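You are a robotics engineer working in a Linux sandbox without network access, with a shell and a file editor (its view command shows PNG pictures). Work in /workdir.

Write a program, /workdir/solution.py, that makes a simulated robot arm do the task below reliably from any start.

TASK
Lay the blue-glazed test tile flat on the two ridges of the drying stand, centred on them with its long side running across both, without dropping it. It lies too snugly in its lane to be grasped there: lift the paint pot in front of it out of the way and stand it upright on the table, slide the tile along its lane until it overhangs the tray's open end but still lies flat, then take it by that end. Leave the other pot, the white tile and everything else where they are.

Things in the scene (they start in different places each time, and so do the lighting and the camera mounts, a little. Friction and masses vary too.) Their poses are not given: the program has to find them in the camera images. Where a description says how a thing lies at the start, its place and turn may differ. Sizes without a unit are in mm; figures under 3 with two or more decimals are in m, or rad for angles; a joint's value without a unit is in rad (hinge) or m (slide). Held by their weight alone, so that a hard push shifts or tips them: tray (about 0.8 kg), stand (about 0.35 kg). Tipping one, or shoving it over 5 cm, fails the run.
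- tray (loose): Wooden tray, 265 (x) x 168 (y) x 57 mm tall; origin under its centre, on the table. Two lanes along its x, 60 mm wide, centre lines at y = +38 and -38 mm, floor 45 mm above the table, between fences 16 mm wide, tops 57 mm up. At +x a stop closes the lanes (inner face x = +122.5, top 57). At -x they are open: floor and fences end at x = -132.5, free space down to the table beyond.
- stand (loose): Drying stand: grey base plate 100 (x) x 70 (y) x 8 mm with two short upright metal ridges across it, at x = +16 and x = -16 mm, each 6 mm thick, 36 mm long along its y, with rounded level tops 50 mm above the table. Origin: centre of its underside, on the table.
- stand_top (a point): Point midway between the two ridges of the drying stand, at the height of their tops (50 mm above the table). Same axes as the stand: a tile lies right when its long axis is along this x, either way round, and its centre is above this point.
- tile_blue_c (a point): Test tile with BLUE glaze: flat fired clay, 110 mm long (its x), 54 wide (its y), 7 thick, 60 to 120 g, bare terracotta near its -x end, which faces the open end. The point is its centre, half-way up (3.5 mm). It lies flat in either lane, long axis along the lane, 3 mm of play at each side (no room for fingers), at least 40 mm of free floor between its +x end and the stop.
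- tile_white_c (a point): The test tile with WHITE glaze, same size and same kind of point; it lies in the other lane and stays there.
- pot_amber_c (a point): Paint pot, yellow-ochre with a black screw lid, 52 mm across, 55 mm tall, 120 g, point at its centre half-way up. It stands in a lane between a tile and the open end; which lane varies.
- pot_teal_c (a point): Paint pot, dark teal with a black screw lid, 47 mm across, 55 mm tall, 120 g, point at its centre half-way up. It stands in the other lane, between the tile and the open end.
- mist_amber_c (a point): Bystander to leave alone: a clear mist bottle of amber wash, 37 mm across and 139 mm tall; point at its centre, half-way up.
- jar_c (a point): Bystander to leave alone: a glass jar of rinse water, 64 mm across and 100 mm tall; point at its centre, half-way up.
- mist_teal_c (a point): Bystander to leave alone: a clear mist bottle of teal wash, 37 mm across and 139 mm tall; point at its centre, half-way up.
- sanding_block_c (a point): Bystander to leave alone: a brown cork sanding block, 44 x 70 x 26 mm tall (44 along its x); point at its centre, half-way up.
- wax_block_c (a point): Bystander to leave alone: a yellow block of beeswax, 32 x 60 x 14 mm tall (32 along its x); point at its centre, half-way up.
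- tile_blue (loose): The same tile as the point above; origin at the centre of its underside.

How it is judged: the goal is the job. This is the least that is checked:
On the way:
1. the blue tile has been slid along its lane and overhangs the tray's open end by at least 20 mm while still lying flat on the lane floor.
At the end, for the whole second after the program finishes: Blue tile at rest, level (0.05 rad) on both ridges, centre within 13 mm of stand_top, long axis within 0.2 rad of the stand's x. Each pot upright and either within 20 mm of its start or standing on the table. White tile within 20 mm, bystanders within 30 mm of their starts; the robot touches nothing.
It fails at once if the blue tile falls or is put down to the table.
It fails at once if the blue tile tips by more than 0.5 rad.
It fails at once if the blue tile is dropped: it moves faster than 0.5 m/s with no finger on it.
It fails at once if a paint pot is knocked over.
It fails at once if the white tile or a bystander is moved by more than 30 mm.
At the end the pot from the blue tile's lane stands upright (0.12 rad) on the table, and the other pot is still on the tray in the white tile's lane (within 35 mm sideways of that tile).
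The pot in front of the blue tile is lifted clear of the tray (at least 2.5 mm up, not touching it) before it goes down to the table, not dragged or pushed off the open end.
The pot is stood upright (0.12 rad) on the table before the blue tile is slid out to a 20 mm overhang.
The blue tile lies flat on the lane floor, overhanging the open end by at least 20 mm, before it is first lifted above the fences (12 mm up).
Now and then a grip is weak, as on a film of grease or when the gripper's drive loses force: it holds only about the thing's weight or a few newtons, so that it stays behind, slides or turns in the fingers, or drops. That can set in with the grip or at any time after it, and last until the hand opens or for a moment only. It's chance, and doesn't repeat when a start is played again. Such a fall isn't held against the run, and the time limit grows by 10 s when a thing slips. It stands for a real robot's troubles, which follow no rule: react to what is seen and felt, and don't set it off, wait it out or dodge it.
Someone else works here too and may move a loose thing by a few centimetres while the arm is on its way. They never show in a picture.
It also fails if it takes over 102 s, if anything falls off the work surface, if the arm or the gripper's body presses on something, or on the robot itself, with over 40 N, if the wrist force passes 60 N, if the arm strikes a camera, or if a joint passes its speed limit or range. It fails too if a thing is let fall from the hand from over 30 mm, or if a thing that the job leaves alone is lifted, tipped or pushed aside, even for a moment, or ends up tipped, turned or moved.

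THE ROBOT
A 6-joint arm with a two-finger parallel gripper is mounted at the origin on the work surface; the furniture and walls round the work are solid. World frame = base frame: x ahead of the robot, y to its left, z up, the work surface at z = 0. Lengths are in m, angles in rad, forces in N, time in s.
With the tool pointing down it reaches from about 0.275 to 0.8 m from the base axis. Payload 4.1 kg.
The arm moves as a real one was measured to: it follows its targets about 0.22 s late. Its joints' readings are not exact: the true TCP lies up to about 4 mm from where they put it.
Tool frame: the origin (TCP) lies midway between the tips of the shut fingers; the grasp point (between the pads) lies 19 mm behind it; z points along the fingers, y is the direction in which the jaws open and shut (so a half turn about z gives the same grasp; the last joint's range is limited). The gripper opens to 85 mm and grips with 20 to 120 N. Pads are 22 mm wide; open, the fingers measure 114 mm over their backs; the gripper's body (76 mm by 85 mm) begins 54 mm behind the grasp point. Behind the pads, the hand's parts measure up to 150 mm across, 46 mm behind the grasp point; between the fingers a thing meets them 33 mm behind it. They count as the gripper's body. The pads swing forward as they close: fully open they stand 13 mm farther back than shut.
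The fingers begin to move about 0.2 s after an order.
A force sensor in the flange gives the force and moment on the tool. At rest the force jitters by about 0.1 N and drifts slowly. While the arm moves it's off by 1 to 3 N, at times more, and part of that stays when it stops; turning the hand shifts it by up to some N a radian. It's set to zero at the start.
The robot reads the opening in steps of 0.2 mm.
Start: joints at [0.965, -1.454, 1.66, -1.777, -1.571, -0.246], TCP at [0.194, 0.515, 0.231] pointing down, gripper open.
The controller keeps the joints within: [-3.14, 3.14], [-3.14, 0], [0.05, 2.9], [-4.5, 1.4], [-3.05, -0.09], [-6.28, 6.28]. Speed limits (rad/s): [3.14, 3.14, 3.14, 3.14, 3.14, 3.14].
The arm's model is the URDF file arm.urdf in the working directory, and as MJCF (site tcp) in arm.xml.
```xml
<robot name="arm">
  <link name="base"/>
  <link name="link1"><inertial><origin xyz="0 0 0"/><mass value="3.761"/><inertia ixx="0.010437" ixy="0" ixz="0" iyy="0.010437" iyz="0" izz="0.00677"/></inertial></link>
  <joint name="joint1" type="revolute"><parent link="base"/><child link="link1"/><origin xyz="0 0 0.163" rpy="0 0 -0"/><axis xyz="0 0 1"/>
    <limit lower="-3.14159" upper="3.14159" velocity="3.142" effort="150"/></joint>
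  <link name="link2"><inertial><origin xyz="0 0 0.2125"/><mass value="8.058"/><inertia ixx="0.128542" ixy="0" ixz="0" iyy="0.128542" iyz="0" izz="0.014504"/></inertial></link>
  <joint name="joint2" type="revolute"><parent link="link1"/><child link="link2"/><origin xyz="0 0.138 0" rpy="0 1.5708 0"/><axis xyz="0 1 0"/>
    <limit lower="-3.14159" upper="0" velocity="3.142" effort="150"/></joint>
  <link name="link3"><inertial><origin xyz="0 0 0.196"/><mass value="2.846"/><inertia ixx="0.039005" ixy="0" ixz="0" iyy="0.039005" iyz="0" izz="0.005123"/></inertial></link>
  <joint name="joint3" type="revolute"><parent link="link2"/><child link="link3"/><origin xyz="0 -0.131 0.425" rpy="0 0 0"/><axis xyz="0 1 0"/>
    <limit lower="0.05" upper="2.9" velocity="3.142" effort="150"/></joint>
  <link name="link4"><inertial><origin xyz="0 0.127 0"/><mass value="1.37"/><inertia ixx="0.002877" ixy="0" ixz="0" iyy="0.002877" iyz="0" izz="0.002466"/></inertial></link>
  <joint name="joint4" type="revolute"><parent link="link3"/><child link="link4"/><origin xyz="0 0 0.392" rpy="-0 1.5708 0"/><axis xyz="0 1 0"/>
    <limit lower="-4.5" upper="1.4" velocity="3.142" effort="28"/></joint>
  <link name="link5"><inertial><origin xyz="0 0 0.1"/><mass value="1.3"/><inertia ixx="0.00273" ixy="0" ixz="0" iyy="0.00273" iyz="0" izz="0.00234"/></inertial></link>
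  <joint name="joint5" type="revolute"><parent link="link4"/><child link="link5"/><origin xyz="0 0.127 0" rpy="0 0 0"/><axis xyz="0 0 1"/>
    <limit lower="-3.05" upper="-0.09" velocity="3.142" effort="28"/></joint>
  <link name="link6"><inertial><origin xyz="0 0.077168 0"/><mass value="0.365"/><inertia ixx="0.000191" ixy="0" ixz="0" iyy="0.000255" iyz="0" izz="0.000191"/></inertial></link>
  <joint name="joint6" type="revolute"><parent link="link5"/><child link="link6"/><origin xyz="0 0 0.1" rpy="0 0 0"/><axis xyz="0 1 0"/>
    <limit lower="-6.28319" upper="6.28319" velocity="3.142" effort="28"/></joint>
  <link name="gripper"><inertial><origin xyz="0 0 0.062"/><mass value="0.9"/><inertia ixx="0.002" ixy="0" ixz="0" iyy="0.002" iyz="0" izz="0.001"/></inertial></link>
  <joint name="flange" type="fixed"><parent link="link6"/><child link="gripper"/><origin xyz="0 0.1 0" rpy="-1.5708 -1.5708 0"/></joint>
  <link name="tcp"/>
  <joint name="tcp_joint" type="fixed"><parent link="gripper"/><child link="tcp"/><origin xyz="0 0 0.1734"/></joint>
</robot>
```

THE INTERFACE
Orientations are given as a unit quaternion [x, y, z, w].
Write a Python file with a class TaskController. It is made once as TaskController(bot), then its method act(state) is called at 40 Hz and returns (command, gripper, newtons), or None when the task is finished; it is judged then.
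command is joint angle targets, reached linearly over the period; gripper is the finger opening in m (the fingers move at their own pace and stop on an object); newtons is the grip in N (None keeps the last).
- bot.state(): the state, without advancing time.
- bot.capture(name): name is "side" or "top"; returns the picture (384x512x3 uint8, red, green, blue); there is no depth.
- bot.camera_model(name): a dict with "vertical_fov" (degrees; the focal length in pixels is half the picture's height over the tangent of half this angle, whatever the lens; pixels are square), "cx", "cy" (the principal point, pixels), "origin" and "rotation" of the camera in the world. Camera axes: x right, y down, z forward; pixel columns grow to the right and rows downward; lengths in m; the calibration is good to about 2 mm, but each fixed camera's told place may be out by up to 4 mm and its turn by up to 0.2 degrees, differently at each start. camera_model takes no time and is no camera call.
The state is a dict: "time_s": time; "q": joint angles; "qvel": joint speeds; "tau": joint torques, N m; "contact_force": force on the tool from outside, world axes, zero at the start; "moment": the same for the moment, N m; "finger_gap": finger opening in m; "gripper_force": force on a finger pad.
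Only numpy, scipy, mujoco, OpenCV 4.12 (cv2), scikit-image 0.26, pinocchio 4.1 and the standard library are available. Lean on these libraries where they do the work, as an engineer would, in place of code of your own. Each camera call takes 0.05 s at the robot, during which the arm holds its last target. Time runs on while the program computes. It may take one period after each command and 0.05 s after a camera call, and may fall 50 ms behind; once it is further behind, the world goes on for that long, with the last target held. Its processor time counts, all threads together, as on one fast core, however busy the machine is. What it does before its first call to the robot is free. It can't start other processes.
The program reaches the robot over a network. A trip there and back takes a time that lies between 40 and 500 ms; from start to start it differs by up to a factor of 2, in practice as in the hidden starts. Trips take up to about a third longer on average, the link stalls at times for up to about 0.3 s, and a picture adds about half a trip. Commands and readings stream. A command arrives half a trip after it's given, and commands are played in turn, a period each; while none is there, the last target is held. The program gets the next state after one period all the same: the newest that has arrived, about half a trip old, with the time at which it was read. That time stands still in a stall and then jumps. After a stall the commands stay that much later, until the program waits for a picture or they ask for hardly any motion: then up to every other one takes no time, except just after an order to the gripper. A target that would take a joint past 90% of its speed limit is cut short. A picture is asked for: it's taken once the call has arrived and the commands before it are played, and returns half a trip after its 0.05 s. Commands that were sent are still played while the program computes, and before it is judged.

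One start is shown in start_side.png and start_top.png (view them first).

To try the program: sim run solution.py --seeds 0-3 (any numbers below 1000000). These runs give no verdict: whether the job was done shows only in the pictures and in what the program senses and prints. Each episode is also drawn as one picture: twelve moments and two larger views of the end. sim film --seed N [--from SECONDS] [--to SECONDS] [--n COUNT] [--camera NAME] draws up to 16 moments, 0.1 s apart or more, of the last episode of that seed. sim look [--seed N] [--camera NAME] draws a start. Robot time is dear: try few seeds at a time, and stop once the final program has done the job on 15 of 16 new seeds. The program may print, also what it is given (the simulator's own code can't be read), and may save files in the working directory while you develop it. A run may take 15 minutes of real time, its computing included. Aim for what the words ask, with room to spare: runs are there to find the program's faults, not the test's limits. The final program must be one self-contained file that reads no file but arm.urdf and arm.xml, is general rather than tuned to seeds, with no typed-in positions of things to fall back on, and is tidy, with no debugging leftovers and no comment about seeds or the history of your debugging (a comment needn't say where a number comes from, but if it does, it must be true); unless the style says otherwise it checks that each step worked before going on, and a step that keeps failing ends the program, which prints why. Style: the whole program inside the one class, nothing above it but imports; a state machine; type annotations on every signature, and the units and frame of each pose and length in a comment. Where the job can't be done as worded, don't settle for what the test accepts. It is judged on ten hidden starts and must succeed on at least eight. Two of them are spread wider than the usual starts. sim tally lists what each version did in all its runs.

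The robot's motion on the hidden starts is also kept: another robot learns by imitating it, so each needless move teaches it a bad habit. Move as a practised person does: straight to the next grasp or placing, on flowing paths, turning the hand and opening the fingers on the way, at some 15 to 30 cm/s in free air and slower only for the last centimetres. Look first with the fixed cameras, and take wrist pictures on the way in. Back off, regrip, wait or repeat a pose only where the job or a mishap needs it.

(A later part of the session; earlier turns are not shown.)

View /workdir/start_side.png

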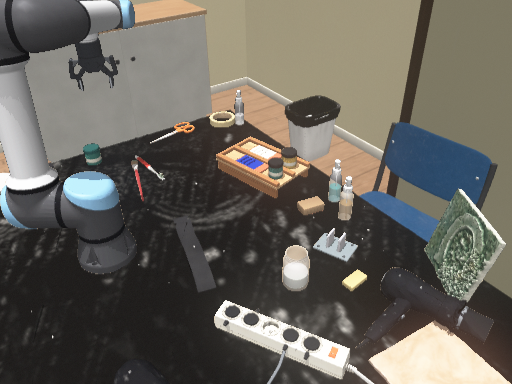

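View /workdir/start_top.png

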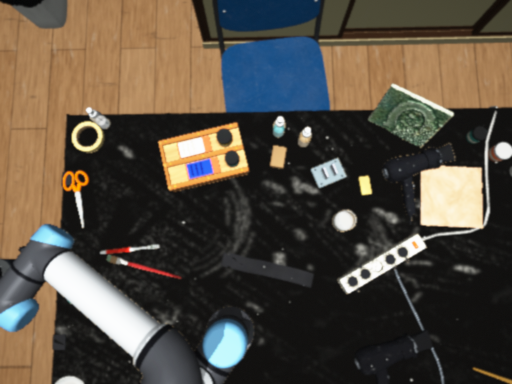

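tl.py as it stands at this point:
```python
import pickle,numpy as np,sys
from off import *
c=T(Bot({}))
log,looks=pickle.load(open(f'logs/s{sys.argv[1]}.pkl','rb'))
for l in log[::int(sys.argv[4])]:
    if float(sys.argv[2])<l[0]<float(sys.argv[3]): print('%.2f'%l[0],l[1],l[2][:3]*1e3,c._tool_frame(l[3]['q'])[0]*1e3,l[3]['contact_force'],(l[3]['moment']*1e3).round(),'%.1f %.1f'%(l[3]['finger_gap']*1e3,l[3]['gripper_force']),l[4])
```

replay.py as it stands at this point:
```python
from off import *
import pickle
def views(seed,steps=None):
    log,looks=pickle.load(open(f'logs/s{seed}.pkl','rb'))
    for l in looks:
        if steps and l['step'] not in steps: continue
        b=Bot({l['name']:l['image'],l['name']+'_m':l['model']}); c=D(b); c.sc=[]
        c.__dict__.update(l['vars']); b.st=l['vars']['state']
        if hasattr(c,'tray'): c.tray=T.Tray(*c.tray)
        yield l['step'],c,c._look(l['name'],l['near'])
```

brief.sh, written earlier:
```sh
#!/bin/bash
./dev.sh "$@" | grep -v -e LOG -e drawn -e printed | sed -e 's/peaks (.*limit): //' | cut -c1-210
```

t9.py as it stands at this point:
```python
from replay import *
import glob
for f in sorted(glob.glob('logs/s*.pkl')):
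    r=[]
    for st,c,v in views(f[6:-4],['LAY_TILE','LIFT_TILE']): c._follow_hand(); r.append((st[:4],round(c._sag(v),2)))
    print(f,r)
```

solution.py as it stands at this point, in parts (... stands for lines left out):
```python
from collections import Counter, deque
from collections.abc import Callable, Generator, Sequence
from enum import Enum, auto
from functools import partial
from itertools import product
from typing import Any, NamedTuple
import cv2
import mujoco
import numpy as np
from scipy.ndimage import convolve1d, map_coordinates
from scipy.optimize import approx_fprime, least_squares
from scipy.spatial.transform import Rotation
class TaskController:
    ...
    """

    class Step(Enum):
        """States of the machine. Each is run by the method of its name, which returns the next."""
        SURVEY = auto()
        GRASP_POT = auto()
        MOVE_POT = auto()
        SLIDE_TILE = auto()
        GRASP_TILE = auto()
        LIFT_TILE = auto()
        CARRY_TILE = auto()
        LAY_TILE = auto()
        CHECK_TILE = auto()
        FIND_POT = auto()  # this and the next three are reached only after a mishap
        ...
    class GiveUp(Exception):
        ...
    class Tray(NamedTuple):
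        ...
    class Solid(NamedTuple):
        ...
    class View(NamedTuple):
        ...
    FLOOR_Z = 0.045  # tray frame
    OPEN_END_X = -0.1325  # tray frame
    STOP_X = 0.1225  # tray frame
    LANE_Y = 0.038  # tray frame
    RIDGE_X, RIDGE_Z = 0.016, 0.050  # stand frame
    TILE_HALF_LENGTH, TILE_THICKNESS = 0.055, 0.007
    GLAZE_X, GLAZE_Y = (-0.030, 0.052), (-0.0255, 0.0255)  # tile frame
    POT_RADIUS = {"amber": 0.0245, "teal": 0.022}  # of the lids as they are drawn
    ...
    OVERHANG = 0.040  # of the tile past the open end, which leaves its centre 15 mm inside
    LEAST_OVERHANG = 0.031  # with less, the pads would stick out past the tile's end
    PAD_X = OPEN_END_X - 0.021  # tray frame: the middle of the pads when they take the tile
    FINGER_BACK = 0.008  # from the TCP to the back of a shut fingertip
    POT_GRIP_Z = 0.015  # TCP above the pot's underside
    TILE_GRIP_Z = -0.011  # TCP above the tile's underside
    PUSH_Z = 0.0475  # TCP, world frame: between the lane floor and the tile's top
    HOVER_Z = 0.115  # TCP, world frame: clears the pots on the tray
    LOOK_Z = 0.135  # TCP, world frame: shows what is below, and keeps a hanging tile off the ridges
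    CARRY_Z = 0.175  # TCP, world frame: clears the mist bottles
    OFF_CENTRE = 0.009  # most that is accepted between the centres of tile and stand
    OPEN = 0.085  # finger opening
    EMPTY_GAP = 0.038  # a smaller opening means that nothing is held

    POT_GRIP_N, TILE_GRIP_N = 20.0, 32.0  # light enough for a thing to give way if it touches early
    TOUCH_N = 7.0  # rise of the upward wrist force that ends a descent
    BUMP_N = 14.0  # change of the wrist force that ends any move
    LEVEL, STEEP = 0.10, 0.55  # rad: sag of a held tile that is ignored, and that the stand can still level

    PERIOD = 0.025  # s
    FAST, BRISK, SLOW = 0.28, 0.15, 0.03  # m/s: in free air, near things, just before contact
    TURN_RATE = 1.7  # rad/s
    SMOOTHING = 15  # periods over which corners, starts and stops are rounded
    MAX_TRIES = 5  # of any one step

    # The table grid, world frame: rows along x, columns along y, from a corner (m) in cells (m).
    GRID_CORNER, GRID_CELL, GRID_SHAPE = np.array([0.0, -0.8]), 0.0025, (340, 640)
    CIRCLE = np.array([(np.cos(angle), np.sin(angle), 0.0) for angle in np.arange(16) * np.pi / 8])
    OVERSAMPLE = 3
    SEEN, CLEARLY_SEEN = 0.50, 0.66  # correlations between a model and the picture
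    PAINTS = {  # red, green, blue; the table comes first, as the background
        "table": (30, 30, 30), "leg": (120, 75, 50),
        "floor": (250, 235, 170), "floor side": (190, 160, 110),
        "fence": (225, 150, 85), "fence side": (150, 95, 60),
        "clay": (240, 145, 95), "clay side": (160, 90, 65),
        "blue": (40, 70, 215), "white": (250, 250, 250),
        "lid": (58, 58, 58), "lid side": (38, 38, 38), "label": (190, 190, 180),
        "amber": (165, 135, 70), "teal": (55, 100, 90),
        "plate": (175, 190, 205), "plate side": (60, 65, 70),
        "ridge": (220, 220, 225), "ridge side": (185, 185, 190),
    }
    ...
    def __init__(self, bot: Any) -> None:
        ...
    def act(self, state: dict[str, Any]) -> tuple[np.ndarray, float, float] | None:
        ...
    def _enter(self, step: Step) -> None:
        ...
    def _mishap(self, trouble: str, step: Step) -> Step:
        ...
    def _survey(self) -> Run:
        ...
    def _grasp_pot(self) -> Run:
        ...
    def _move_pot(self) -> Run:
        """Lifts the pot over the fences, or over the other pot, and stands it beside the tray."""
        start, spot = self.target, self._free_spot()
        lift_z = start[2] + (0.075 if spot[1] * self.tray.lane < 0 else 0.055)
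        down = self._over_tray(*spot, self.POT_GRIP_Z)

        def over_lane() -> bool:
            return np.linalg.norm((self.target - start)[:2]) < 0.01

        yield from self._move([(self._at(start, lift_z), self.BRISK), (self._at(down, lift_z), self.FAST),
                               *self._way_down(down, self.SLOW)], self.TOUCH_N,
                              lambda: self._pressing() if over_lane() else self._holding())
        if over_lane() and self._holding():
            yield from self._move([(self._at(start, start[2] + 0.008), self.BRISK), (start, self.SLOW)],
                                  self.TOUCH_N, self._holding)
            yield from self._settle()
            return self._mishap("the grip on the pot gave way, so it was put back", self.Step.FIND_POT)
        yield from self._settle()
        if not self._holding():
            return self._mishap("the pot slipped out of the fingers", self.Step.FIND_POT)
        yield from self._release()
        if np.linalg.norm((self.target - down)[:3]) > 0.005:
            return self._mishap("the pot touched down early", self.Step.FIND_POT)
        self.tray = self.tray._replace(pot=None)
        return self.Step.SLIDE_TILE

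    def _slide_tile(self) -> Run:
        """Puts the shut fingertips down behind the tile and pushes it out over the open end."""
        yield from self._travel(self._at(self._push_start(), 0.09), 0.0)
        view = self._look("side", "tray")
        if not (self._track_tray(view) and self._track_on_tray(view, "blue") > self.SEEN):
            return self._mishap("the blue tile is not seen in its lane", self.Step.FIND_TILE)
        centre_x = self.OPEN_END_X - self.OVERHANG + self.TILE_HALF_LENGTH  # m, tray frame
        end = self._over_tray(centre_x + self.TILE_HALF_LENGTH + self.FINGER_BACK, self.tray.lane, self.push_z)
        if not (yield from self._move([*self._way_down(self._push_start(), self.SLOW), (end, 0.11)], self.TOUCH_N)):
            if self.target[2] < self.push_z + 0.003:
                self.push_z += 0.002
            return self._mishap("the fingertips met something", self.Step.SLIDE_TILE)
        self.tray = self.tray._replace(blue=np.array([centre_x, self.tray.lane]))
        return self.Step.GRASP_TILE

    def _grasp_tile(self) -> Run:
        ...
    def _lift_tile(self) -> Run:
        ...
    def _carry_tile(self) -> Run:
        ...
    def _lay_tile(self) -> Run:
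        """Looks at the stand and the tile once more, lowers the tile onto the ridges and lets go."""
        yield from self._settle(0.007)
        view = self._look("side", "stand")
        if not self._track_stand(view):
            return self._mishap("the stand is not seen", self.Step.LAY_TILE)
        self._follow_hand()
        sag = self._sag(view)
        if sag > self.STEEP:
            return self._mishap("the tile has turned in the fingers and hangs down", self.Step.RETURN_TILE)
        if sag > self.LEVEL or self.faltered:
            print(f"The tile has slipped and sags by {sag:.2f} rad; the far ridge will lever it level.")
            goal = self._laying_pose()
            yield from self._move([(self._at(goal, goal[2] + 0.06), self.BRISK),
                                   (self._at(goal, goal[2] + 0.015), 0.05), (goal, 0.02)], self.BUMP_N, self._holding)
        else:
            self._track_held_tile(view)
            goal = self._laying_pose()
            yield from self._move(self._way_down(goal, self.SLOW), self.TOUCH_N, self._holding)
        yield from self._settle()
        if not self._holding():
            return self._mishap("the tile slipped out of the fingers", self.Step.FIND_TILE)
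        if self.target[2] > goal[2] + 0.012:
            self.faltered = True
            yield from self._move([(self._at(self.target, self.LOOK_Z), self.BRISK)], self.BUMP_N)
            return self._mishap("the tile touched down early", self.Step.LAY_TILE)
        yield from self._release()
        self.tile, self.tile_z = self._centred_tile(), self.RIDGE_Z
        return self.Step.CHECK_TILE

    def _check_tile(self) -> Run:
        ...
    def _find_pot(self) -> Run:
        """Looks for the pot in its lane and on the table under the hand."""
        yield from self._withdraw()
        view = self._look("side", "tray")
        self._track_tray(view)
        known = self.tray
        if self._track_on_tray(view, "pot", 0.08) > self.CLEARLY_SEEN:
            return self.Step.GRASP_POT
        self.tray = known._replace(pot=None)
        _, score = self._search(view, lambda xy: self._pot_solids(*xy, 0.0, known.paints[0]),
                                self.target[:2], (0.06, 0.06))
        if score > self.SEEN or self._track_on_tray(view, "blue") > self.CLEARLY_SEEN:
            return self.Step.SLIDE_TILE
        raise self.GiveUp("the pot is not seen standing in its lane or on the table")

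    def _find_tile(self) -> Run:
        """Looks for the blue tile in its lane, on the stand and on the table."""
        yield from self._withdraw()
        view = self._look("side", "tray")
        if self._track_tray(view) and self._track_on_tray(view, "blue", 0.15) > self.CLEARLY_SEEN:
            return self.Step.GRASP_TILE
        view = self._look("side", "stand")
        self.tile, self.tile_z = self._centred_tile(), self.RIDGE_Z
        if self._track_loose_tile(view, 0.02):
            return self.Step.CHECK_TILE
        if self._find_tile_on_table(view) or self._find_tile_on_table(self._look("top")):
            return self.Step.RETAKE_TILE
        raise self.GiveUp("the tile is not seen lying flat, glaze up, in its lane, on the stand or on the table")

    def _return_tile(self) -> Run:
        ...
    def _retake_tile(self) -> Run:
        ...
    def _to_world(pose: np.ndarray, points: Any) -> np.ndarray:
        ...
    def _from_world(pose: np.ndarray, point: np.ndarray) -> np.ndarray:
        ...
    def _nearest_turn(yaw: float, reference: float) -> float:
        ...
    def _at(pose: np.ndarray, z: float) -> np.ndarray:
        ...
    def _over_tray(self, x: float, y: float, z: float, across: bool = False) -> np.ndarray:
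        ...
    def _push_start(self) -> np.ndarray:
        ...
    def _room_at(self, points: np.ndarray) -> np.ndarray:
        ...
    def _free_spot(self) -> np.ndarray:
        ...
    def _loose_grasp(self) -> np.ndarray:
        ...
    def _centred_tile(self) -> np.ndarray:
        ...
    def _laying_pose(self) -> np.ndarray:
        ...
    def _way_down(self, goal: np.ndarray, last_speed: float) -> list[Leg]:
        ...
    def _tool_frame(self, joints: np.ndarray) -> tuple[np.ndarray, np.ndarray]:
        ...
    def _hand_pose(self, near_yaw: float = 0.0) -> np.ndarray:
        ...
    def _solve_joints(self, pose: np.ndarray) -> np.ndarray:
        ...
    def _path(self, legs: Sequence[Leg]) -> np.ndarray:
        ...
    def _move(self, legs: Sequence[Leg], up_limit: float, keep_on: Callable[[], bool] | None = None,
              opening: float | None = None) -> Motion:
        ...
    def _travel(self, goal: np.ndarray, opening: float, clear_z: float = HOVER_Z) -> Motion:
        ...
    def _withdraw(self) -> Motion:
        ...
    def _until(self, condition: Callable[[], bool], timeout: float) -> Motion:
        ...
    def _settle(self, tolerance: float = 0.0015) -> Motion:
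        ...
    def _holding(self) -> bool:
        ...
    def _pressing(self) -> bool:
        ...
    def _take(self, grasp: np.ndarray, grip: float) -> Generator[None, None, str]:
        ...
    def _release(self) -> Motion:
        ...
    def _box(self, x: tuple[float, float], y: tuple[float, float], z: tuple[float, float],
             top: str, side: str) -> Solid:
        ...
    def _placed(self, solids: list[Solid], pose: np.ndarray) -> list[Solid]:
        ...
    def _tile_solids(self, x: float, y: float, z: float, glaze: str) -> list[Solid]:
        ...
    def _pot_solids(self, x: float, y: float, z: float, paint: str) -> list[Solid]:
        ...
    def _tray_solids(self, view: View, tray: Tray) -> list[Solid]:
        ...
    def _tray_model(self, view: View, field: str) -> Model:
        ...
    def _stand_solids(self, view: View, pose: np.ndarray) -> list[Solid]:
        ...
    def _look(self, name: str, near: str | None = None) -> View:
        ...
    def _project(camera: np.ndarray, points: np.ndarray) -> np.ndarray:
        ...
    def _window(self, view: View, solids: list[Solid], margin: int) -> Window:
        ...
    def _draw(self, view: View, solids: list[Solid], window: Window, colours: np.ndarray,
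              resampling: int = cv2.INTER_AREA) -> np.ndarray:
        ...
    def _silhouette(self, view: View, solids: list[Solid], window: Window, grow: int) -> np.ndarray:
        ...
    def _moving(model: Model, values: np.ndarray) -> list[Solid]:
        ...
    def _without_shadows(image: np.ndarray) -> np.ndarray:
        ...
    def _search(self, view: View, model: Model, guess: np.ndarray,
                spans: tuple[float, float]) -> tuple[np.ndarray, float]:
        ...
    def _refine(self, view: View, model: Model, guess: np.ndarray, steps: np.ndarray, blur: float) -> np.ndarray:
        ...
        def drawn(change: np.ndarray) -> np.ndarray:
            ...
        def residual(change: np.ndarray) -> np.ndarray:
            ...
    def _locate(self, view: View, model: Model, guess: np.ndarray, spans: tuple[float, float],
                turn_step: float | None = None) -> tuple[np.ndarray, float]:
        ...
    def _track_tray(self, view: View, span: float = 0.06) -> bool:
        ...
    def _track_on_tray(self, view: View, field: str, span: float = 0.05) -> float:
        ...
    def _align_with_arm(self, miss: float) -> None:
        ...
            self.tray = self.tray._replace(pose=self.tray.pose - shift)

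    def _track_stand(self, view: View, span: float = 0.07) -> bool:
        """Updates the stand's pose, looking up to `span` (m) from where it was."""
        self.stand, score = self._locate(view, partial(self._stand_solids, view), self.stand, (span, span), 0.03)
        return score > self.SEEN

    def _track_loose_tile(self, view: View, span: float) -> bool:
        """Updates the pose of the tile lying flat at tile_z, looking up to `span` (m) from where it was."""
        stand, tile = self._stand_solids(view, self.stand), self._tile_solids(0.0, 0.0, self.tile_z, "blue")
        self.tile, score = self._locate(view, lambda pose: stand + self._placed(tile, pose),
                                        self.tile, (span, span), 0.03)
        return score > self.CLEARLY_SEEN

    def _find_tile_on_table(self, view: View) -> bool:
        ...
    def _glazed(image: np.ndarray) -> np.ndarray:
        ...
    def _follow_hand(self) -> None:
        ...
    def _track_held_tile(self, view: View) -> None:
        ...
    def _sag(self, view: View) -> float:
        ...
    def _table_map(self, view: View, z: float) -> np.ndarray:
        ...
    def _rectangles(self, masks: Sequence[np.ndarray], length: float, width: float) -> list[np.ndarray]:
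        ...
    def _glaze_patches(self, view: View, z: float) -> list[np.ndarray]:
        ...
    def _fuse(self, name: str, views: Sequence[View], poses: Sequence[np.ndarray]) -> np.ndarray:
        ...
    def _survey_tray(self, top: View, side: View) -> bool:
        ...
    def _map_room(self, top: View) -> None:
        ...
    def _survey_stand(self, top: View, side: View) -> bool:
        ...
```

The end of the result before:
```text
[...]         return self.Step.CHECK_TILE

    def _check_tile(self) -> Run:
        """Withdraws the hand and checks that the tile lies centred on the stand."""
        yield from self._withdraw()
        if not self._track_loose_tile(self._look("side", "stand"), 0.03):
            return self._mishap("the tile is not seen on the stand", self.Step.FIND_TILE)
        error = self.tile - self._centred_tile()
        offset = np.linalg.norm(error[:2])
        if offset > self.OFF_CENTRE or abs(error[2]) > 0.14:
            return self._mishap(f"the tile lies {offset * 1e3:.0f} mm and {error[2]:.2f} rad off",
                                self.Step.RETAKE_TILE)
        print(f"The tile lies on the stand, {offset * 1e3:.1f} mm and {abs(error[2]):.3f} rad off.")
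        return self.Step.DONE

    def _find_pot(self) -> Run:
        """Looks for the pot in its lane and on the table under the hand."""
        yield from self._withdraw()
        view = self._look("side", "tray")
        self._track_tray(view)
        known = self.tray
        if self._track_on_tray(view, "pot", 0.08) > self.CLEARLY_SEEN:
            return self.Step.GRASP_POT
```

```bash
cd /workdir; python tl.py 12 4.5 6.4 2 | cut -c1-135;python tl.py 12 9.6 11 3 | cut -c1-135; echo; python tl.py 13 6.3 7.9 2 | cut -c1-135
```

```text
4.55 GRASP_POT [467.3 175.7  60. ] [467.3 175.7  60.2] [0.2 1.8 0.3] [-74.  -2.  35.] 57.3 0.0 0.0
4.59 GRASP_POT [467.3 175.7  60. ] [467.3 175.7  60.1] [-0.2  2.   0.8] [-121.   37.   32.] 51.1 0.5 0.0
4.64 MOVE_POT [467.3 175.7  60.1] [467.4 175.7  60.2] [-0.7  1.9  3. ] [-90. 206.  36.] 49.2 20.2 0.0
4.70 MOVE_POT [467.3 175.7  60.8] [467.4 175.7  60.2] [-0.9  1.7  3.6] [-116.  224.   30.] 49.2 20.2 0.0
4.74 MOVE_POT [467.3 175.7  62.7] [467.4 175.7  60.2] [-1.1  1.9  3.9] [-129.  247.   35.] 49.2 20.2 0.0
4.80 MOVE_POT [467.3 175.7  66.5] [467.4 175.7  60.2] [-1.1  1.8  3.8] [-118.  264.   27.] 49.2 20.2 0.0
4.84 MOVE_POT [467.3 175.7  72.1] [467.4 175.7  60.2] [-1.   1.7  3.7] [-123.  253.   27.] 49.2 20.2 0.0
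4.89 MOVE_POT [467.3 175.7  78.9] [467.4 175.7  60.2] [0.5 2.  1.1] [ -42. -109.   31.] 49.2 20.5 0.0
4.93 MOVE_POT [467.3 175.7  86.3] [467.3 175.7  60.3] [ 0.1  1.8 -1. ] [-89.   4.  30.] 49.2 20.4 0.0
4.98 MOVE_POT [467.3 175.7  89.9] [467.2 175.7  60.7] [ 0.3  1.7 -1.4] [-86.  18.  23.] 49.4 11.6 0.0
5.03 MOVE_POT [467.3 175.7  89.6] [467.1 175.7  61.8] [ 0.1  1.6 -1.3] [-83.  16.  19.] 49.6 9.4 0.0
5.09 MOVE_POT [467.3 175.7  88.4] [467.2 175.7  64.3] [ 0.1  1.5 -1.5] [-103.   30.   18.] 49.6 8.9 0.0
5.15 MOVE_POT [467.3 175.7  85.7] [467.2 175.7  68. ] [ 0.   2.1 -1.7] [-136.   28.   30.] 49.6 8.5 0.0
5.19 MOVE_POT [467.3 175.7  81.3] [467.2 175.7  71.6] [-0.4  1.6 -1.7] [-105.   29.   27.] 49.6 8.1 0.0
5.25 MOVE_POT [467.3 175.7  76. ] [467.4 175.7  77.2] [ 0.5  1.6 -1. ] [-84.   5.  21.] 49.0 22.5 0.0
5.29 MOVE_POT [467.3 175.7  71.2] [467.5 175.7  80.5] [ 0.4  1.6 -0.6] [-96.  19.  34.] 49.0 22.5 0.0
5.35 MOVE_POT [467.3 175.7  67.6] [467.5 175.7  83.4] [ 0.3  1.5 -0.9] [-105.   28.   17.] 49.0 22.5 0.0
5.38 MOVE_POT [467.3 175.7  65.2] [467.5 175.7  84. ] [ 0.3  1.4 -0.6] [-82.  30.  18.] 49.0 22.5 0.0
5.42 MOVE_POT [467.3 175.7  63.5] [467.5 175.7  84.1] [ 0.2  1.5 -0.7] [-87.  20.  21.] 49.0 22.5 0.0
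5.48 MOVE_POT [467.3 175.7  62.1] [467.5 175.7  82.1] [ 0.   1.3 -0.5] [-70.  14.  14.] 49.0 22.5 0.0
5.55 MOVE_POT [467.3 175.7  61.1] [467.4 175.7  78.2] [ 0.2  1.7 -0.5] [-51.  11.  13.] 49.0 22.5 0.0
5.59 MOVE_POT [467.3 175.7  60.4] [467.4 175.7  75.5] [ 0.4  1.2 -1. ] [-79.  23.  14.] 49.0 22.5 0.0
5.64 MOVE_POT [467.3 175.7  64.3] [467.3 175.7  72.4] [-9.8  0.6 41.1] [-509. 2364.    3.] 49.2 26.5 0.0
5.69 MOVE_POT [467.3 175.7  72.4] [468.8 175.8  71.5] [-5.9  0.4 35.5] [-381. 1571.   39.] 49.2 24.9 0.0
5.74 MOVE_POT [467.3 175.7  72.4] [469.3 175.8  69.8] [-7.2 -3.1 44.1] [-1420.  1828.   -39.] 49.2 25.9 0.0
5.79 MOVE_POT [467.3 175.7  72.4] [469.7 175.7  68.2] [-3.6 -3.  43.1] [-990.  825.   12.] 49.2 27.0 0.0
5.84 MOVE_POT [467.3 175.7  72.4] [469.8 175.7  66.9] [-0.8  0.2 42.3] [ -5. 146.  67.] 49.2 27.4 0.0
5.89 MOVE_POT [467.3 175.7  72.4] [469.8 175.6  66.8] [ 5.8 -0.2 25.9] [ -507. -1273.    25.] 49.2 26.3 0.0
5.95 MOVE_POT [467.3 175.7  72.4] [468.5 175.7  67.4] [1.4 1.7 1.7] [-60. -87.   4.] 49.0 25.0 0.0
6.00 MOVE_POT [467.3 175.7  72.4] [467.5 175.7  68.1] [ 0.3  1.5 -1.3] [-89.  78.   6.] 49.0 24.9 0.0
6.04 MOVE_POT [467.3 175.7  72.4] [467.4 175.7  69.1] [ 0.6  1.9 -1.3] [-88.  54.  20.] 49.0 24.9 0.0
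6.08 MOVE_POT [467.3 175.7  72.4] [467.3 175.7  69.8] [ 0.9  1.6 -1.1] [-94.  46.   9.] 49.0 24.9 0.0
6.12 MOVE_POT [467.3 175.7  72.4] [467.3 175.7  70.5] [ 0.8  1.4 -0.8] [-76.  33.   5.] 49.0 24.9 0.0
6.19 FIND_POT [467.3 175.7  72.4] [467.3 175.7  71.4] [ 0.4  1.7 -1. ] [-82.  27.  17.] 49.0 24.9 0.085
6.24 FIND_POT [467.3 175.7  72.4] [467.3 175.7  71.7] [ 0.3  1.5 -1.1] [-88.  33.  15.] 49.0 24.9 0.085
6.28 FIND_POT [467.3 175.7  72.4] [467.3 175.7  71.9] [ 0.3  1.3 -1.3] [-76.  21.   4.] 49.0 24.9 0.085
6.33 FIND_POT [467.3 175.7  72.4] [467.3 175.7  72. ] [ 0.5  1.2 -1.4] [-89.  31.  16.] 49.0 24.9 0.085
6.39 FIND_POT [467.3 175.7  72.4] [467.3 175.7  72.2] [ 0.6  1.3 -1.4] [-75.  39.   5.] 49.0 24.9 0.085
9.67 GRASP_POT [467.2 175.3  60. ] [467.2 175.3  60.1] [0.3 1.2 0.6] [-39.   9.  19.] 55.0 0.0 0.0
9.74 MOVE_POT [467.2 175.3  60.1] [467.3 175.4  60.2] [-0.5  1.4  3.3] [-53. 193.  21.] 49.2 20.3 0.0
9.82 MOVE_POT [467.2 175.3  61.6] [467.3 175.4  60.2] [-0.9  1.4  3.7] [-76. 230.  20.] 49.2 20.3 0.0
9.89 MOVE_POT [467.2 175.3  66.5] [467.3 175.4  60.2] [-0.8  1.3  3.9] [-90. 271.  16.] 49.2 20.3 0.0
9.97 MOVE_POT [467.2 175.3  75.4] [467.3 175.4  60.2] [0.4 1.6 2.1] [-41. -32.  22.] 49.2 20.6 0.0
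10.03 MOVE_POT [467.2 175.3  75. ] [467.2 175.3  60.2] [0.5 1.4 0.1] [-46. -27.  25.] 49.6 5.0 0.0
10.12 MOVE_POT [467.2 175.3  73.3] [467.1 175.3  61.4] [ 0.6  1.6 -0.9] [-41.  10.  15.] 49.6 3.9 0.0
10.20 MOVE_POT [467.2 175.3  69.8] [467.  175.3  64.6] [ 0.3  1.4 -1. ] [-106.   35.   15.] 49.6 3.8 0.0
10.27 MOVE_POT [467.2 175.3  66.2] [467.2 175.3  68.4] [ 0.4  1.5 -0.6] [-162.   36.   21.] 49.6 3.6 0.0
10.34 MOVE_POT [467.2 175.3  63.5] [467.3 175.3  71.2] [ 0.4  1.3 -0.1] [-133.   32.   24.] 49.6 3.5 0.0
10.41 MOVE_POT [467.2 175.3  61.6] [467.3 175.4  71.9] [0.3 1.2 0. ] [-145.   24.   23.] 49.6 3.5 0.0
10.50 MOVE_POT [467.2 175.3  60.5] [467.3 175.4  70.7] [0.2 1.4 0.6] [-77.  15.   9.] 49.6 3.5 0.0
10.57 MOVE_POT [467.2 175.3  60.1] [467.3 175.4  68.8] [0.7 1.8 0.8] [-30.  -5.  13.] 49.6 3.6 0.0
10.62 MOVE_POT [467.2 175.3  60. ] [467.3 175.4  67.2] [0.3 1.9 0.7] [ -2. -11.  10.] 49.6 3.7 0.0
10.72 MOVE_POT [467.2 175.3  60. ] [467.2 175.4  64. ] [0.1 1.3 0.8] [23. -8. 13.] 49.6 3.8 0.0
10.78 MOVE_POT [467.2 175.3  60. ] [467.2 175.4  62.7] [0.3 1.6 1.1] [ 33. -16.  21.] 49.6 3.9 0.0
10.86 MOVE_POT [467.2 175.3  60. ] [467.2 175.4  61.5] [0.4 1.7 1.1] [ 58. -29.   4.] 49.6 3.9 0.0
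10.95 FIND_POT [467.2 175.3  60. ] [467.2 175.4  60.7] [0.2 1.7 1.2] [ 49. -17.  24.] 49.6 3.9 0.085

6.34 MOVE_POT [409.8 195.9  60. ] [414.3 195.5 108.9] [ 2.5  2.4 -0.6] [ -8.  74. -79.] 49.2 20.9 0.0
6.39 MOVE_POT [409.8 195.9  52.5] [412.9 195.7 102.1] [ 2.6  2.4 -0.1] [  8.  65. -82.] 49.2 20.9 0.0
6.43 MOVE_POT [409.8 195.9  45.2] [412.1 195.8  96.2] [ 2.7  2.4 -0.5] [ -9.  45. -82.] 49.2 20.9 0.0
6.50 MOVE_POT [409.8 195.9  38.3] [411.3 195.9  86.6] [ 2.9  2.3 -1.1] [ -9.  33. -78.] 49.2 20.9 0.0
6.54 MOVE_POT [409.8 195.9  32.4] [411.  195.9  80.5] [ 3.5  2.2 -0.3] [-13.  31. -70.] 49.2 20.9 0.0
6.58 MOVE_POT [409.8 195.9  28.1] [410.8 195.9  74.4] [ 2.7  2.3 -0.8] [ -2.  26. -76.] 49.2 20.9 0.0
6.64 MOVE_POT [409.8 195.9  25.2] [410.6 195.9  65.7] [ 2.3  2.1 -1. ] [-17.  23. -70.] 49.2 20.9 0.0
6.69 MOVE_POT [409.8 195.9  23.2] [410.5 195.9  58.4] [ 2.   2.3 -0.9] [ -9.  21. -83.] 49.2 20.9 0.0
6.74 MOVE_POT [409.8 195.9  21.6] [410.3 195.9  51.3] [ 1.7  1.9 -1.4] [ -7.  17. -72.] 49.2 20.9 0.0
6.78 MOVE_POT [409.8 195.9  20.1] [410.2 195.9  45.8] [ 3.1  1.7 -1.4] [  2.  15. -72.] 49.2 20.9 0.0
6.78 MOVE_POT [409.8 195.9  18.6] [410.2 195.9  45.8] [ 3.1  1.7 -1.4] [  2.  15. -72.] 49.2 20.9 0.0
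6.78 MOVE_POT [409.8 195.9  17.3] [410.2 195.9  45.8] [ 3.1  1.7 -1.4] [  2.  15. -72.] 49.2 20.9 0.0
6.94 MOVE_POT [409.8 195.9  16.2] [410.  195.9  30.5] [ 2.1  2.9 -0.5] [-24.  27. -86.] 50.5 0.0 0.0
6.99 MOVE_POT [410.1 195.9  24.9] [410.6 195.9  28.4] [-5.1 -3.3 33.7] [-1083.  2124.   -67.] 49.4 16.9 0.0
7.03 MOVE_POT [410.2 195.9  29.2] [411.1 195.9  27.1] [-2.4 -2.8 33.8] [-1136.  1522.   -53.] 49.4 17.3 0.0
7.10 MOVE_POT [410.2 195.9  29.2] [411.5 195.8  25.5] [-1.3 -2.8 35.3] [-1420.  1167.   -71.] 49.4 17.7 0.0
7.15 MOVE_POT [410.2 195.9  29.2] [411.7 195.8  24.2] [ 0.4 -0.7 32.8] [-992.  680.  -32.] 49.4 17.8 0.0
7.19 MOVE_POT [410.2 195.9  29.2] [411.8 195.8  23.1] [ 1.3 -3.5 31.2] [-1263.   496.   -61.] 49.4 17.7 0.0
7.25 MOVE_POT [410.2 195.9  29.2] [411.8 195.8  21.8] [ 1.4 -3.1 34.1] [-1399.   293.   -44.] 49.4 18.5 0.0
7.30 MOVE_POT [410.2 195.9  29.2] [411.7 195.8  21.8] [ 6.7  1.6 11.3] [-204. -887.  -81.] 49.2 18.8 0.0
7.35 MOVE_POT [410.2 195.9  29.2] [410.4 195.9  22.5] [ 2.1  1.9 -1.4] [ -1. 105. -81.] 49.2 20.9 0.0
7.38 MOVE_POT [410.2 195.9  29.2] [410.1 195.9  23.4] [ 2.7  1.8 -1. ] [-17.  28. -72.] 49.2 20.9 0.0
7.44 MOVE_POT [410.2 195.9  29.2] [410.1 195.9  25.3] [ 2.8  2.  -1. ] [ -8. -25. -68.] 49.2 20.9 0.0
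7.49 MOVE_POT [410.2 195.9  29.2] [410.1 195.9  26.5] [ 2.8  2.2 -0.8] [-10.  -9. -81.] 49.2 20.9 0.0
7.54 MOVE_POT [410.2 195.9  29.2] [410.1 195.9  27.4] [ 2.8  2.2 -0.9] [-10. -24. -83.] 49.2 20.9 0.0
7.60 MOVE_POT [410.2 195.9  29.2] [410.1 195.9  28.1] [ 2.6  2.  -1.1] [-13. -13. -72.] 49.2 20.9 0.085
7.64 MOVE_POT [410.2 195.9  29.2] [410.1 195.9  28.4] [ 2.5  1.8 -1.3] [-22. -19. -65.] 49.2 20.9 0.085
7.70 MOVE_POT [410.2 195.9  29.2] [410.1 195.9  28.7] [ 2.9  2.1 -1.4] [-16. -13. -85.] 49.2 20.9 0.085
7.75 MOVE_POT [410.2 195.9  29.2] [410.1 195.9  28.9] [ 2.8  2.  -1.2] [-19.  -7. -72.] 49.2 20.9 0.085
7.80 MOVE_POT [410.2 195.9  29.2] [410.1 195.9  29. ] [ 2.8  2.2 -1.3] [-15. -22. -73.] 49.2 20.9 0.085
7.84 MOVE_POT [410.2 195.9  29.2] [410.1 195.9  29. ] [ 2.9  2.5 -1.5] [-16. -11. -90.] 49.2 20.9 0.085
7.89 FIND_POT [410.2 195.9  29.3] [410.1 195.9  29.1] [ 2.7  2.2 -0.1] [-12.  -4. -83.] 52.8 0.0 0.085
```

```bash
cd /workdir; python - <<'E'
s=open('solution.py').read()
def rep(a,b,n=1):
    global s
    assert s.count(a)==n,(a,s.count(a))
    s=s.replace(a,b)
i=s.index("        yield from self._move([(self._at(start, lift_z)"); j=s.index("    def _slide_tile")
s=s[:i]+'''        def needs_care() -> bool:
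            # A pot that is still sliding when it has left the lane is best brought down without delay.
            return self.faltered and (over_lane() or self._pressing())

        yield from self._move([(self._at(start, lift_z), self.BRISK), (self._at(down, lift_z), self.FAST),
                               *self._way_down(down, self.SLOW)], self.TOUCH_N,
                              lambda: self._holding() and not needs_care())
        if self._holding() and needs_care():  # it hangs lower in the fingers by an unknown amount
            rest, z = start, self._hand_pose()[2]
            if not over_lane():
                rest, z = down, max(z, self.target[2])
            yield from self._move([(self._at(self.target, z), self.FAST), (self._at(rest, z), self.BRISK),
                                   (self._at(rest, min(z, rest[2] + 0.04)), self.BRISK), (rest, self.CREEP)],
                                  self.TOUCH_N / 2, self._holding)
        yield from self._settle()
        if not self._holding():
            return self._mishap("the pot slipped out of the fingers", self.Step.FIND_POT)
        yield from self._release()
        if over_lane():
            return self._mishap("the grip on the pot gave way, so it was put back", self.Step.GRASP_POT)
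        if np.linalg.norm((self.target - down)[:2]) > 0.01 or self.target[2] > down[2] + 0.04:
            return self._mishap("the pot met something short of the table", self.Step.FIND_POT)
        self.tray = self.tray._replace(pot=None)
        return self.Step.SLIDE_TILE

'''+s[j:]
i=s.index("        known = self.tray\n"); j=s.index("    def _find_tile(self)")
s=s[:i]+'''        in_lane = self._track_on_tray(view, "pot", 0.08)
        if in_lane < self.CLEARLY_SEEN and self._pot_stands_near(view, self.target[:2]):
            self.tray = self.tray._replace(pot=None)
            return self.Step.SLIDE_TILE
        if in_lane > self.SEEN:
            return self.Step.GRASP_POT
        raise self.GiveUp("the pot is not seen standing in its lane or on the table")

'''+s[j:]
rep('''    def _track_loose_tile(self''','''    def _pot_stands_near(self, view: View, place: np.ndarray) -> bool:
        """Whether the moved pot stands upright on the table, beside the tray, near a place (m, world frame)."""
        tray = self._tray_solids(view, self.tray._replace(pot=None))
        behind = self._from_world(self.tray.pose, place)[1] * self._from_world(self.tray.pose, view.eye)[1] < 0

        def model(centre: np.ndarray) -> list[TaskController.Solid]:
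            pot = self._pot_solids(*centre, 0.0, self.tray.paints[0])
            return pot + tray if behind else tray + pot

        found, score = self._search(view, model, place, (0.05, 0.05))
        return score > self.SEEN and abs(self._from_world(self.tray.pose, found)[1]) > 0.10

    def _track_loose_tile(self''')
rep("just before contact\n","just before contact\n    CREEP = 0.008  # m/s: towards a contact that may come at any moment\n")
rep("(goal, 0.02)]","(goal, 0.015)]")
open('solution.py','w').write(s)
E
cat > t10.py <<'E'
from replay import *
import glob
for f in sorted(glob.glob('logs/s*.pkl')):
    log,_=pickle.load(open(f,'rb')); p=[l for l in log if l[1]=='MOVE_POT'][-1][2][:2]
    for st,c,v in views(f[6:-4],['SLIDE_TILE']): print(f,c._from_world(c.tray.pose,p)*1e3,c._pot_stands_near(v,p+[.015,-.01]),c._pot_stands_near(v,p+[0,.13]),c.sc)
E
python t10.py
cat > fF.py <<'E'
_B2=TaskController
class TaskController(_B2):
    def _hook(s,r):
        q,g,n=r
        if s.step.name=='MOVE_POT' and g==0:
            k=s.__dict__.setdefault('_kk',Counter()); t=s.tries[s.step]; k[t]+=1
            if k[t]==1: s._g=s.state['finger_gap']
            if t==1 and 5<k[t]<13: g=s._g+.0009
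            if t==2 and 30<k[t]<34: g=s._g+.0012
        return q,g,n
E
./brief.sh 13-14 fF.py | sed 's/tray.*stand/ /' | grep -v _TILE
```

```text
logs/s0.pkl [ -80. -140.] True False [0.83, 0.53]
logs/s1.pkl [ -80. -140.] True True [0.77, 0.54]
logs/s11.pkl [ -80. -140.] True True [0.84, 0.66]
logs/s12.pkl [-90. 140.] True False [0.83, 0.38]
logs/s13.pkl [-90.5 139.4] True False [0.79, 0.48]
logs/s2.pkl [ -80. -140.] True True [0.86, 0.65]
logs/s3.pkl [-90. 140.] True False [0.87, 0.38]
logs/s4.pkl [ -90. -140.] True True [0.85, 0.59]
logs/s5.pkl [-90. 140.] True False [0.72, 0.39]
logs/s6.pkl [-90. 140.] True False [0.86, 0.46]
logs/s7.pkl [-80. 140.] True False [0.84, 0.41]
logs/s9.pkl [-90. 140.] True False [0.87, 0.15]
logs/s9a.pkl [-80. 140.] True False [0.86, 0.16]
seed 13: ran (22.19 s, 0.97 s of it while the program computed)
  {'wrist_N': 50.58, 'joint_speed': 0.2}
    0.3 SURVEY done:   [480.7, -279.2, 1192.3] -0.038 gap 85.4 F 0
    4.6 GRASP_POT done:   [480.7, -279.2, 1192.3] [0.86, 0.9] gap 49.2 F 20
    6.4 s, MOVE_POT: the grip on the pot gave way, so it was put back.
    6.4 MOVE_POT done:   [480.7, -279.2, 1192.3] [] gap 53.7 F 0
    8.7 GRASP_POT done:   [480.7, -279.2, 1192.3] [0.85, 0.85] gap 49.2 F 21
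    11.0 s, MOVE_POT: the pot met something short of the table.
    11.0 MOVE_POT done:   [480.7, -279.2, 1192.3] [] gap 55.0 F 0
    11.5 FIND_POT done:   [480.7, -279.2, 1192.3] [0.62, 0.29, 0.38, 0.49, 0.5, 0.42, 0.35, 0.53, 0.38] gap 85.0 F 0
    14.7 s, GRASP_POT: the grip is empty, weak or askew.
    14.7 GRASP_POT done:   [480.7, -279.2, 1192.3] [0.58, 0.31, 0.38, 0.47, 0.48, 0.4, 0.35, 0.51] gap 42.0 F 0
    17.7 s, GRASP_POT: the grip is empty, weak or askew.
    17.7 GRASP_POT done:   [480.7, -279.2, 1192.3] [0.58, 0.28, 0.35, 0.46, 0.48, 0.4, 0.34, 0.52] gap 43.2 F 0
    20.8 s, GRASP_POT: the grip is empty, weak or askew.
    20.8 GRASP_POT done:   [480.7, -279.2, 1192.3] [0.58, 0.28, 0.36, 0.45, 0.48, 0.4, 0.33, 0.52] gap 43.2 F 0
    Gave up in GRASP_POT: 5 tries were not enough; in the last, the grip is empty, weak or askew.
seed 14: ran (35.85 s, 0.83 s of it while the program computed)
  {'wrist_N': 43.38, 'joint_speed': 0.48}
    0.4 SURVEY done:   [479.4, -355.3, 1754.0] -0.038 gap 85.4 F 0
    5.4 GRASP_POT done:   [479.4, -355.3, 1754.0] [0.87, 0.78] gap 45.2 F 22
    7.4 s, MOVE_POT: the grip on the pot gave way, so it was put back.
    7.4 MOVE_POT done:   [479.4, -355.3, 1754.0] [] gap 49.6 F 0
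    9.6 GRASP_POT done:   [479.4, -355.3, 1754.0] [0.87, 0.81] gap 45.2 F 22
    13.9 MOVE_POT done:   [479.4, -355.3, 1754.0] [] gap 51.8 F 0
    The tile has slipped and sags by 0.00 rad; the far ridge will lever it level.
    The tile lies on the stand, 7.4 mm and 0.007 rad off.
2 run
```

```bash
cd /workdir; python tl.py 13 9.2 10.8 2 | cut -c1-135; echo; python tl.py 14 10.2 13.9 3 | cut -c1-135; python - <<'E'
import pickle
log,_=pickle.load(open('logs/s14.pkl','rb'))
print([(l[1][:4],round(l[3]['gripper_force']),round(l[3]['finger_gap']*1e3,1)) for l in log if l[1] in('LIFT_TILE','CARRY_TILE') and l[3]['gripper_force']<31])
E
```

```text
9.21 MOVE_POT [579.  172.1 112.5] [578.9 172.   68.2] [ 2.6  2.1 -2.2] [-12. -16. -73.] 49.2 20.9 0.0
9.28 MOVE_POT [578.4 172.1 119.6] [579.  172.   74.7] [ 2.4  2.1 -2.2] [-18.  -6. -79.] 49.2 20.9 0.0
9.32 MOVE_POT [576.2 172.4 125.9] [579.1 172.   80.6] [ 2.2  1.8 -2.7] [-18. -25. -77.] 49.2 20.9 0.0
9.37 MOVE_POT [571.1 173.2 130.6] [579.2 172.   85.9] [ 2.   2.4 -2.3] [-10. -23. -68.] 49.2 20.9 0.0
9.43 MOVE_POT [562.4 174.4 133.4] [579.2 172.1  93.7] [ 2.3  2.6 -1.4] [ -2. -25. -82.] 49.2 20.9 0.0
9.47 MOVE_POT [550.7 176.  134.6] [579.2 172.1  99.6] [ 3.1  2.2 -1.3] [-18. -31. -73.] 49.2 20.9 0.0
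9.52 MOVE_POT [537.4 177.9 135. ] [578.8 172.1 106.5] [ 3.3  1.5 -1.3] [ -3. -79. -75.] 49.2 20.9 0.0
9.57 MOVE_POT [523.7 179.9 135. ] [577.1 172.4 114.2] [ 3.9  2.3 -1. ] [ -28. -143.  -79.] 49.2 20.9 0.0
9.61 MOVE_POT [509.8 181.8 135. ] [575.2 172.6 118.1] [ 4.   2.  -0.5] [ -47. -172.  -70.] 49.2 20.9 0.0
9.67 MOVE_POT [495.9 183.8 135. ] [569.6 173.4 123.8] [ 4.4  2.2 -0.8] [ -34. -171.  -70.] 49.2 20.9 0.0
9.71 MOVE_POT [482.1 185.7 135. ] [563.7 174.2 126.9] [ 4.6  1.8 -0.3] [ -44. -172.  -73.] 49.2 20.9 0.0
9.77 MOVE_POT [468.2 187.7 135. ] [553.3 175.8 130.2] [4.  2.3 0. ] [ -39. -115.  -84.] 49.2 20.9 0.0
9.82 MOVE_POT [454.4 189.6 135. ] [540.8 177.6 132.3] [3.2 2.7 0.8] [-16. -66. -80.] 50.5 0.0 0.0
9.87 MOVE_POT [447.6 190.6 134.9] [531.1 179.1 133.4] [ 3.7  1.5 -0.7] [-80. -87. -78.] 49.0 21.4 0.0
9.92 MOVE_POT [447.2 190.6 134.9] [518.7 180.9 134.3] [4.8 1.9 2.3] [ -51. -391.  -78.] 49.0 21.3 0.0
9.96 MOVE_POT [490.7 184.8 134.8] [508.1 182.5 135. ] [4.2 1.6 3.1] [ -60. -458.  -82.] 49.0 21.4 0.0
10.03 MOVE_POT [512.4 181.9 134.8] [490.4 185.1 135.5] [2.5 2.3 0.6] [ -33. -105.  -79.] 49.0 21.3 0.0
10.07 MOVE_POT [512.4 181.9 134.8] [479.8 186.6 135.6] [ 1.1  3.2 -0.7] [ 19. 220. -77.] 49.0 20.9 0.0
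10.12 MOVE_POT [512.4 181.9 134.8] [470.1 187.9 135.5] [-2.1  3.  -0.2] [ 93. 706. -68.] 49.0 21.0 0.0
10.17 MOVE_POT [512.4 181.9 134.8] [469.2 188.1 135.5] [-3.3  3.3 -0.6] [105. 941. -75.] 49.0 21.1 0.0
10.22 MOVE_POT [512.4 181.9 134.8] [477.3 187.2 135.8] [ 2.5  2.7 -1.4] [ 13.  95. -80.] 49.0 21.1 0.0
10.27 MOVE_POT [512.4 181.9 134.8] [486.9 185.8 135.9] [ 3.1  2.3 -0.6] [ -29. -152.  -78.] 49.0 21.1 0.0
10.32 MOVE_POT [512.4 181.9 134.8] [494.6 184.6 135.6] [ 2.3  2.1 -0.2] [-25. -64. -85.] 49.0 21.1 0.0
10.37 MOVE_POT [512.4 181.9 134.8] [500.5 183.7 135.4] [-1.   1.8 13.3] [ 28. 866. -67.] 49.0 22.2 0.0
10.42 MOVE_POT [512.4 181.9 134.8] [504.6 183.1 135.4] [-1.4  1.5 14.6] [-144.  877.  -74.] 49.0 22.2 0.0
10.47 MOVE_POT [512.4 181.9 134.8] [507.7 182.6 135.4] [ 0.1  2.  10.4] [-53. 526. -82.] 49.0 22.0 0.0
10.52 MOVE_POT [512.4 181.9 134.8] [509.3 182.4 135.5] [-0.1  1.5 12.4] [-172.  651.  -76.] 49.0 22.0 0.0
10.57 MOVE_POT [512.4 181.9 134.8] [510.6 182.2 135.7] [-0.9  1.7 13.6] [-216.  824.  -76.] 49.0 22.1 0.0
10.62 MOVE_POT [512.4 181.9 134.8] [511.4 182.1 135.8] [-1.1  1.3 14.2] [-218.  905.  -69.] 49.0 22.2 0.085
10.68 MOVE_POT [512.4 181.9 134.8] [512.  182.  135.8] [-1.1  1.2 14.8] [-214.  969.  -79.] 49.0 22.2 0.085
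10.72 MOVE_POT [512.4 181.9 134.8] [512.  182.  135.4] [3.  2.4 6.9] [-14. -70. -69.] 49.0 21.7 0.085
10.77 MOVE_POT [512.4 181.9 134.8] [512.3 181.9 135.4] [1.6 2.2 7.3] [-88. 216. -77.] 49.0 21.7 0.085

10.21 MOVE_POT [592.8  18.  114.3] [581.1  -3.6  72.1] [-0.6  0.5 -2.5] [-42.   5.   5.] 44.9 20.6 0.0
10.31 MOVE_POT [602.2  35.5 115. ] [581.3  -3.4  83.6] [-0.1  0.7 -2.7] [-75.   7.  -6.] 44.9 20.6 0.0
10.36 MOVE_POT [612.1  53.9 115. ] [581.8  -2.8  89.8] [-1.  -0.1 -1.8] [-99.  35.   7.] 44.9 20.6 0.0
10.46 MOVE_POT [622.1  72.4 115. ] [584.5   1.9 101.1] [-1.4 -0.4 -1.5] [-188.   76.   -7.] 44.9 20.6 0.0
10.53 MOVE_POT [632.   90.9 115. ] [589.1  10.1 107. ] [-0.6 -0.8 -0.6] [-166.   77.    7.] 44.9 20.6 0.0
10.60 MOVE_POT [641.9 109.2 114.9] [595.   20.6 110.3] [-0.7 -1.  -0.8] [-131.   56.   15.] 44.9 20.6 0.0
10.68 MOVE_POT [650.7 125.6 113.6] [604.   37.  112.8] [-1.  -0.2 -1.4] [-82.  25.   7.] 44.9 20.6 0.0
10.76 MOVE_POT [656.5 136.4 108.9] [613.   53.4 114. ] [-0.2  0.7 -0.7] [-52.  16.   5.] 46.2 0.0 0.0
10.83 MOVE_POT [658.3 139.8 103.5] [622.5  70.8 114.5] [ 0.6  0.4 -1.6] [-20. -29.  11.] 44.7 22.2 0.0
10.89 MOVE_POT [658.4 139.9 104.4] [630.   84.6 114.7] [-0.4  0.4 -1.1] [ -1. -13.  -1.] 44.7 22.0 0.0
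10.98 MOVE_POT [658.6 140.3 106.2] [641.  105.2 114. ] [ 0.4  1.5 -0.9] [ 89. -56.  -4.] 44.7 22.0 0.0
11.05 MOVE_POT [658.9 140.8 105.5] [647.5 117.6 111.7] [ 0.7  1.9 -0.2] [ 149. -106.    4.] 44.7 22.0 0.0
11.12 MOVE_POT [659.1 141.2  98.9] [652.2 127.5 108.4] [ 0.4  1.6 -1.1] [116. -77.   4.] 44.7 22.0 0.0
11.21 MOVE_POT [659.1 141.3  88.4] [655.2 133.7 106.5] [-0.   0.8 -1.8] [ 60. -48.   6.] 44.7 22.0 0.0
11.28 MOVE_POT [659.1 141.3  77.2] [656.8 136.9 106.1] [-0.   0.3 -1.3] [ 24. -12.  -1.] 44.7 22.0 0.0
11.34 MOVE_POT [659.1 141.3  66.8] [657.7 138.4 105.5] [-0.3  0.1 -0.6] [ 11. -11.  13.] 44.7 22.0 0.0
11.40 MOVE_POT [659.1 141.3  59. ] [658.3 139.5 103.6] [-0.2  0.5  0. ] [ 5.  1. 19.] 44.7 22.0 0.0
11.51 MOVE_POT [659.1 141.3  55.1] [658.9 140.6  95.1] [-0.7  0.5  0. ] [10. -7. -2.] 44.7 22.0 0.0
11.58 MOVE_POT [659.1 141.3  53.8] [659.1 141.   86.9] [ 0.3  1.  -1.3] [-12.  -7.   1.] 44.7 22.0 0.0
11.63 MOVE_POT [659.1 141.3  53.2] [659.  141.1  81.7] [ 0.2  0.7 -0.8] [-16.   4.  -2.] 44.7 22.0 0.0
11.73 MOVE_POT [659.1 141.3  52.6] [659.1 141.2  71.8] [-0.4  0.3 -0.9] [-12.   7.   5.] 44.7 22.0 0.0
11.80 MOVE_POT [659.1 141.3  52. ] [659.1 141.3  65.8] [-0.1  0.5 -1.1] [-13.   3.   7.] 44.7 22.0 0.0
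11.88 MOVE_POT [659.1 141.3  51.4] [659.  141.3  60.2] [-0.1  1.1 -1.7] [-25.  -5.  -2.] 44.7 22.0 0.0
11.94 MOVE_POT [659.1 141.3  50.8] [659.  141.3  57.7] [-0.5  0.7 -1.5] [-26.   3.  -6.] 44.7 22.0 0.0
12.03 MOVE_POT [659.1 141.3  50.2] [659.  141.3  55. ] [-0.4  0.5 -1. ] [-16.   5.  -3.] 44.7 22.0 0.0
12.10 MOVE_POT [659.1 141.3  49.6] [659.  141.3  53.8] [-0.4  0.6 -1. ] [-19.   3.   0.] 44.7 22.0 0.0
12.15 MOVE_POT [659.1 141.3  49. ] [659.  141.3  53.1] [-0.4  0.7 -0.8] [-22.  -8.  -2.] 44.7 22.0 0.0
12.26 MOVE_POT [659.1 141.3  48.4] [659.1 141.3  51.9] [-0.2  0.8 -0.9] [-19.   5.   5.] 44.7 22.0 0.0
12.33 MOVE_POT [659.1 141.3  47.8] [659.1 141.3  51.2] [-0.2  0.6 -0.8] [-21.  19.  -9.] 44.7 22.0 0.0
12.40 MOVE_POT [659.1 141.3  47.2] [659.1 141.3  50.6] [-0.5  0.5 -0.8] [-9. 13. 14.] 44.7 22.0 0.0
12.48 MOVE_POT [659.1 141.3  46.6] [659.1 141.3  49.9] [-0.3  0.6 -0.7] [-27.  10.  -2.] 44.7 22.0 0.0
12.53 MOVE_POT [659.1 141.3  46. ] [659.1 141.3  49.5] [-0.1  0.5 -0.8] [-21.  -2.  -9.] 44.7 22.0 0.0
12.63 MOVE_POT [659.1 141.3  45.4] [659.1 141.3  48.7] [-0.2  0.4 -0.7] [-11.  14.  11.] 44.7 22.0 0.0
12.71 MOVE_POT [659.1 141.3  44.8] [659.1 141.3  48.1] [-0.1  0.5 -0.8] [-5.  2. -2.] 44.7 22.0 0.0
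12.78 MOVE_POT [659.1 141.3  44.2] [659.1 141.3  47.5] [ 0.   1.  -0.5] [-8.  6. -1.] 44.7 22.0 0.0
12.86 MOVE_POT [659.1 141.3  43.6] [659.1 141.3  46.9] [-0.   1.  -0.7] [-7.  7.  1.] 44.7 22.0 0.0
12.93 MOVE_POT [659.1 141.3  43. ] [659.1 141.3  46.3] [-0.4  0.8 -0.7] [-16.  -2.  -0.] 44.7 22.0 0.0
13.00 MOVE_POT [659.1 141.3  42.4] [659.1 141.3  45.8] [-0.4  0.8 -0.6] [-14.   6.   7.] 44.7 22.0 0.0
13.08 MOVE_POT [659.1 141.3  41.8] [659.1 141.3  45.1] [-0.4  0.9 -1. ] [-24.  -5.  -3.] 44.7 22.0 0.0
13.16 MOVE_POT [659.1 141.3  41.2] [659.1 141.3  44.5] [-0.2  0.9 -0.8] [-13.   8.   3.] 44.7 22.0 0.0
13.22 MOVE_POT [659.1 141.3  40.6] [659.1 141.3  44. ] [-0.3  0.9 -0.9] [-22.   0. -13.] 44.7 22.0 0.0
13.29 MOVE_POT [659.1 141.3  40. ] [659.1 141.3  43.4] [-0.3  0.8 -0.6] [-18.   3.  -4.] 44.7 22.0 0.0
13.38 MOVE_POT [659.1 141.3  41.9] [659.2 141.3  42.9] [-2.1  0.5  5.1] [-34. 411.  29.] 44.7 22.6 0.0
13.46 MOVE_POT [659.1 141.3  43. ] [659.4 141.3  42.8] [-3.2 -0.2 10.3] [-35. 744.  35.] 44.7 23.0 0.085
13.53 MOVE_POT [659.1 141.3  43. ] [659.7 141.3  42.7] [-4.7 -0.4 15.6] [ -29. 1133.   58.] 44.7 23.4 0.085
13.61 MOVE_POT [659.1 141.3  43. ] [659.9 141.3  42.5] [-3.6 -0.4 17.2] [ 30. 870.  51.] 44.7 23.5 0.085
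13.68 MOVE_POT [659.1 141.3  43. ] [659.9 141.3  42.6] [-3.4 -0.3 14.6] [ 32. 797.  42.] 44.7 23.3 0.085
13.76 MOVE_POT [659.1 141.3  43. ] [659.7 141.3  42.8] [-0.8  0.2  7.1] [ 69. 101.   1.] 44.7 22.7 0.085
13.80 MOVE_POT [659.1 141.3  43. ] [659.6 141.3  42.8] [-0.1  0.3  4.7] [  51. -107.   -9.] 44.7 22.5 0.085
[('LIFT', 25, 53.5), ('LIFT', 14, 53.7), ('LIFT', 5, 53.9), ('LIFT', 3, 53.9), ('LIFT', 3, 53.9), ('LIFT', 3, 53.9), ('LIFT', 3, 53.9), ('LIFT', 3, 53.9), ('LIFT', 3, 53.9), ('LIFT', 3, 53.9)]
```

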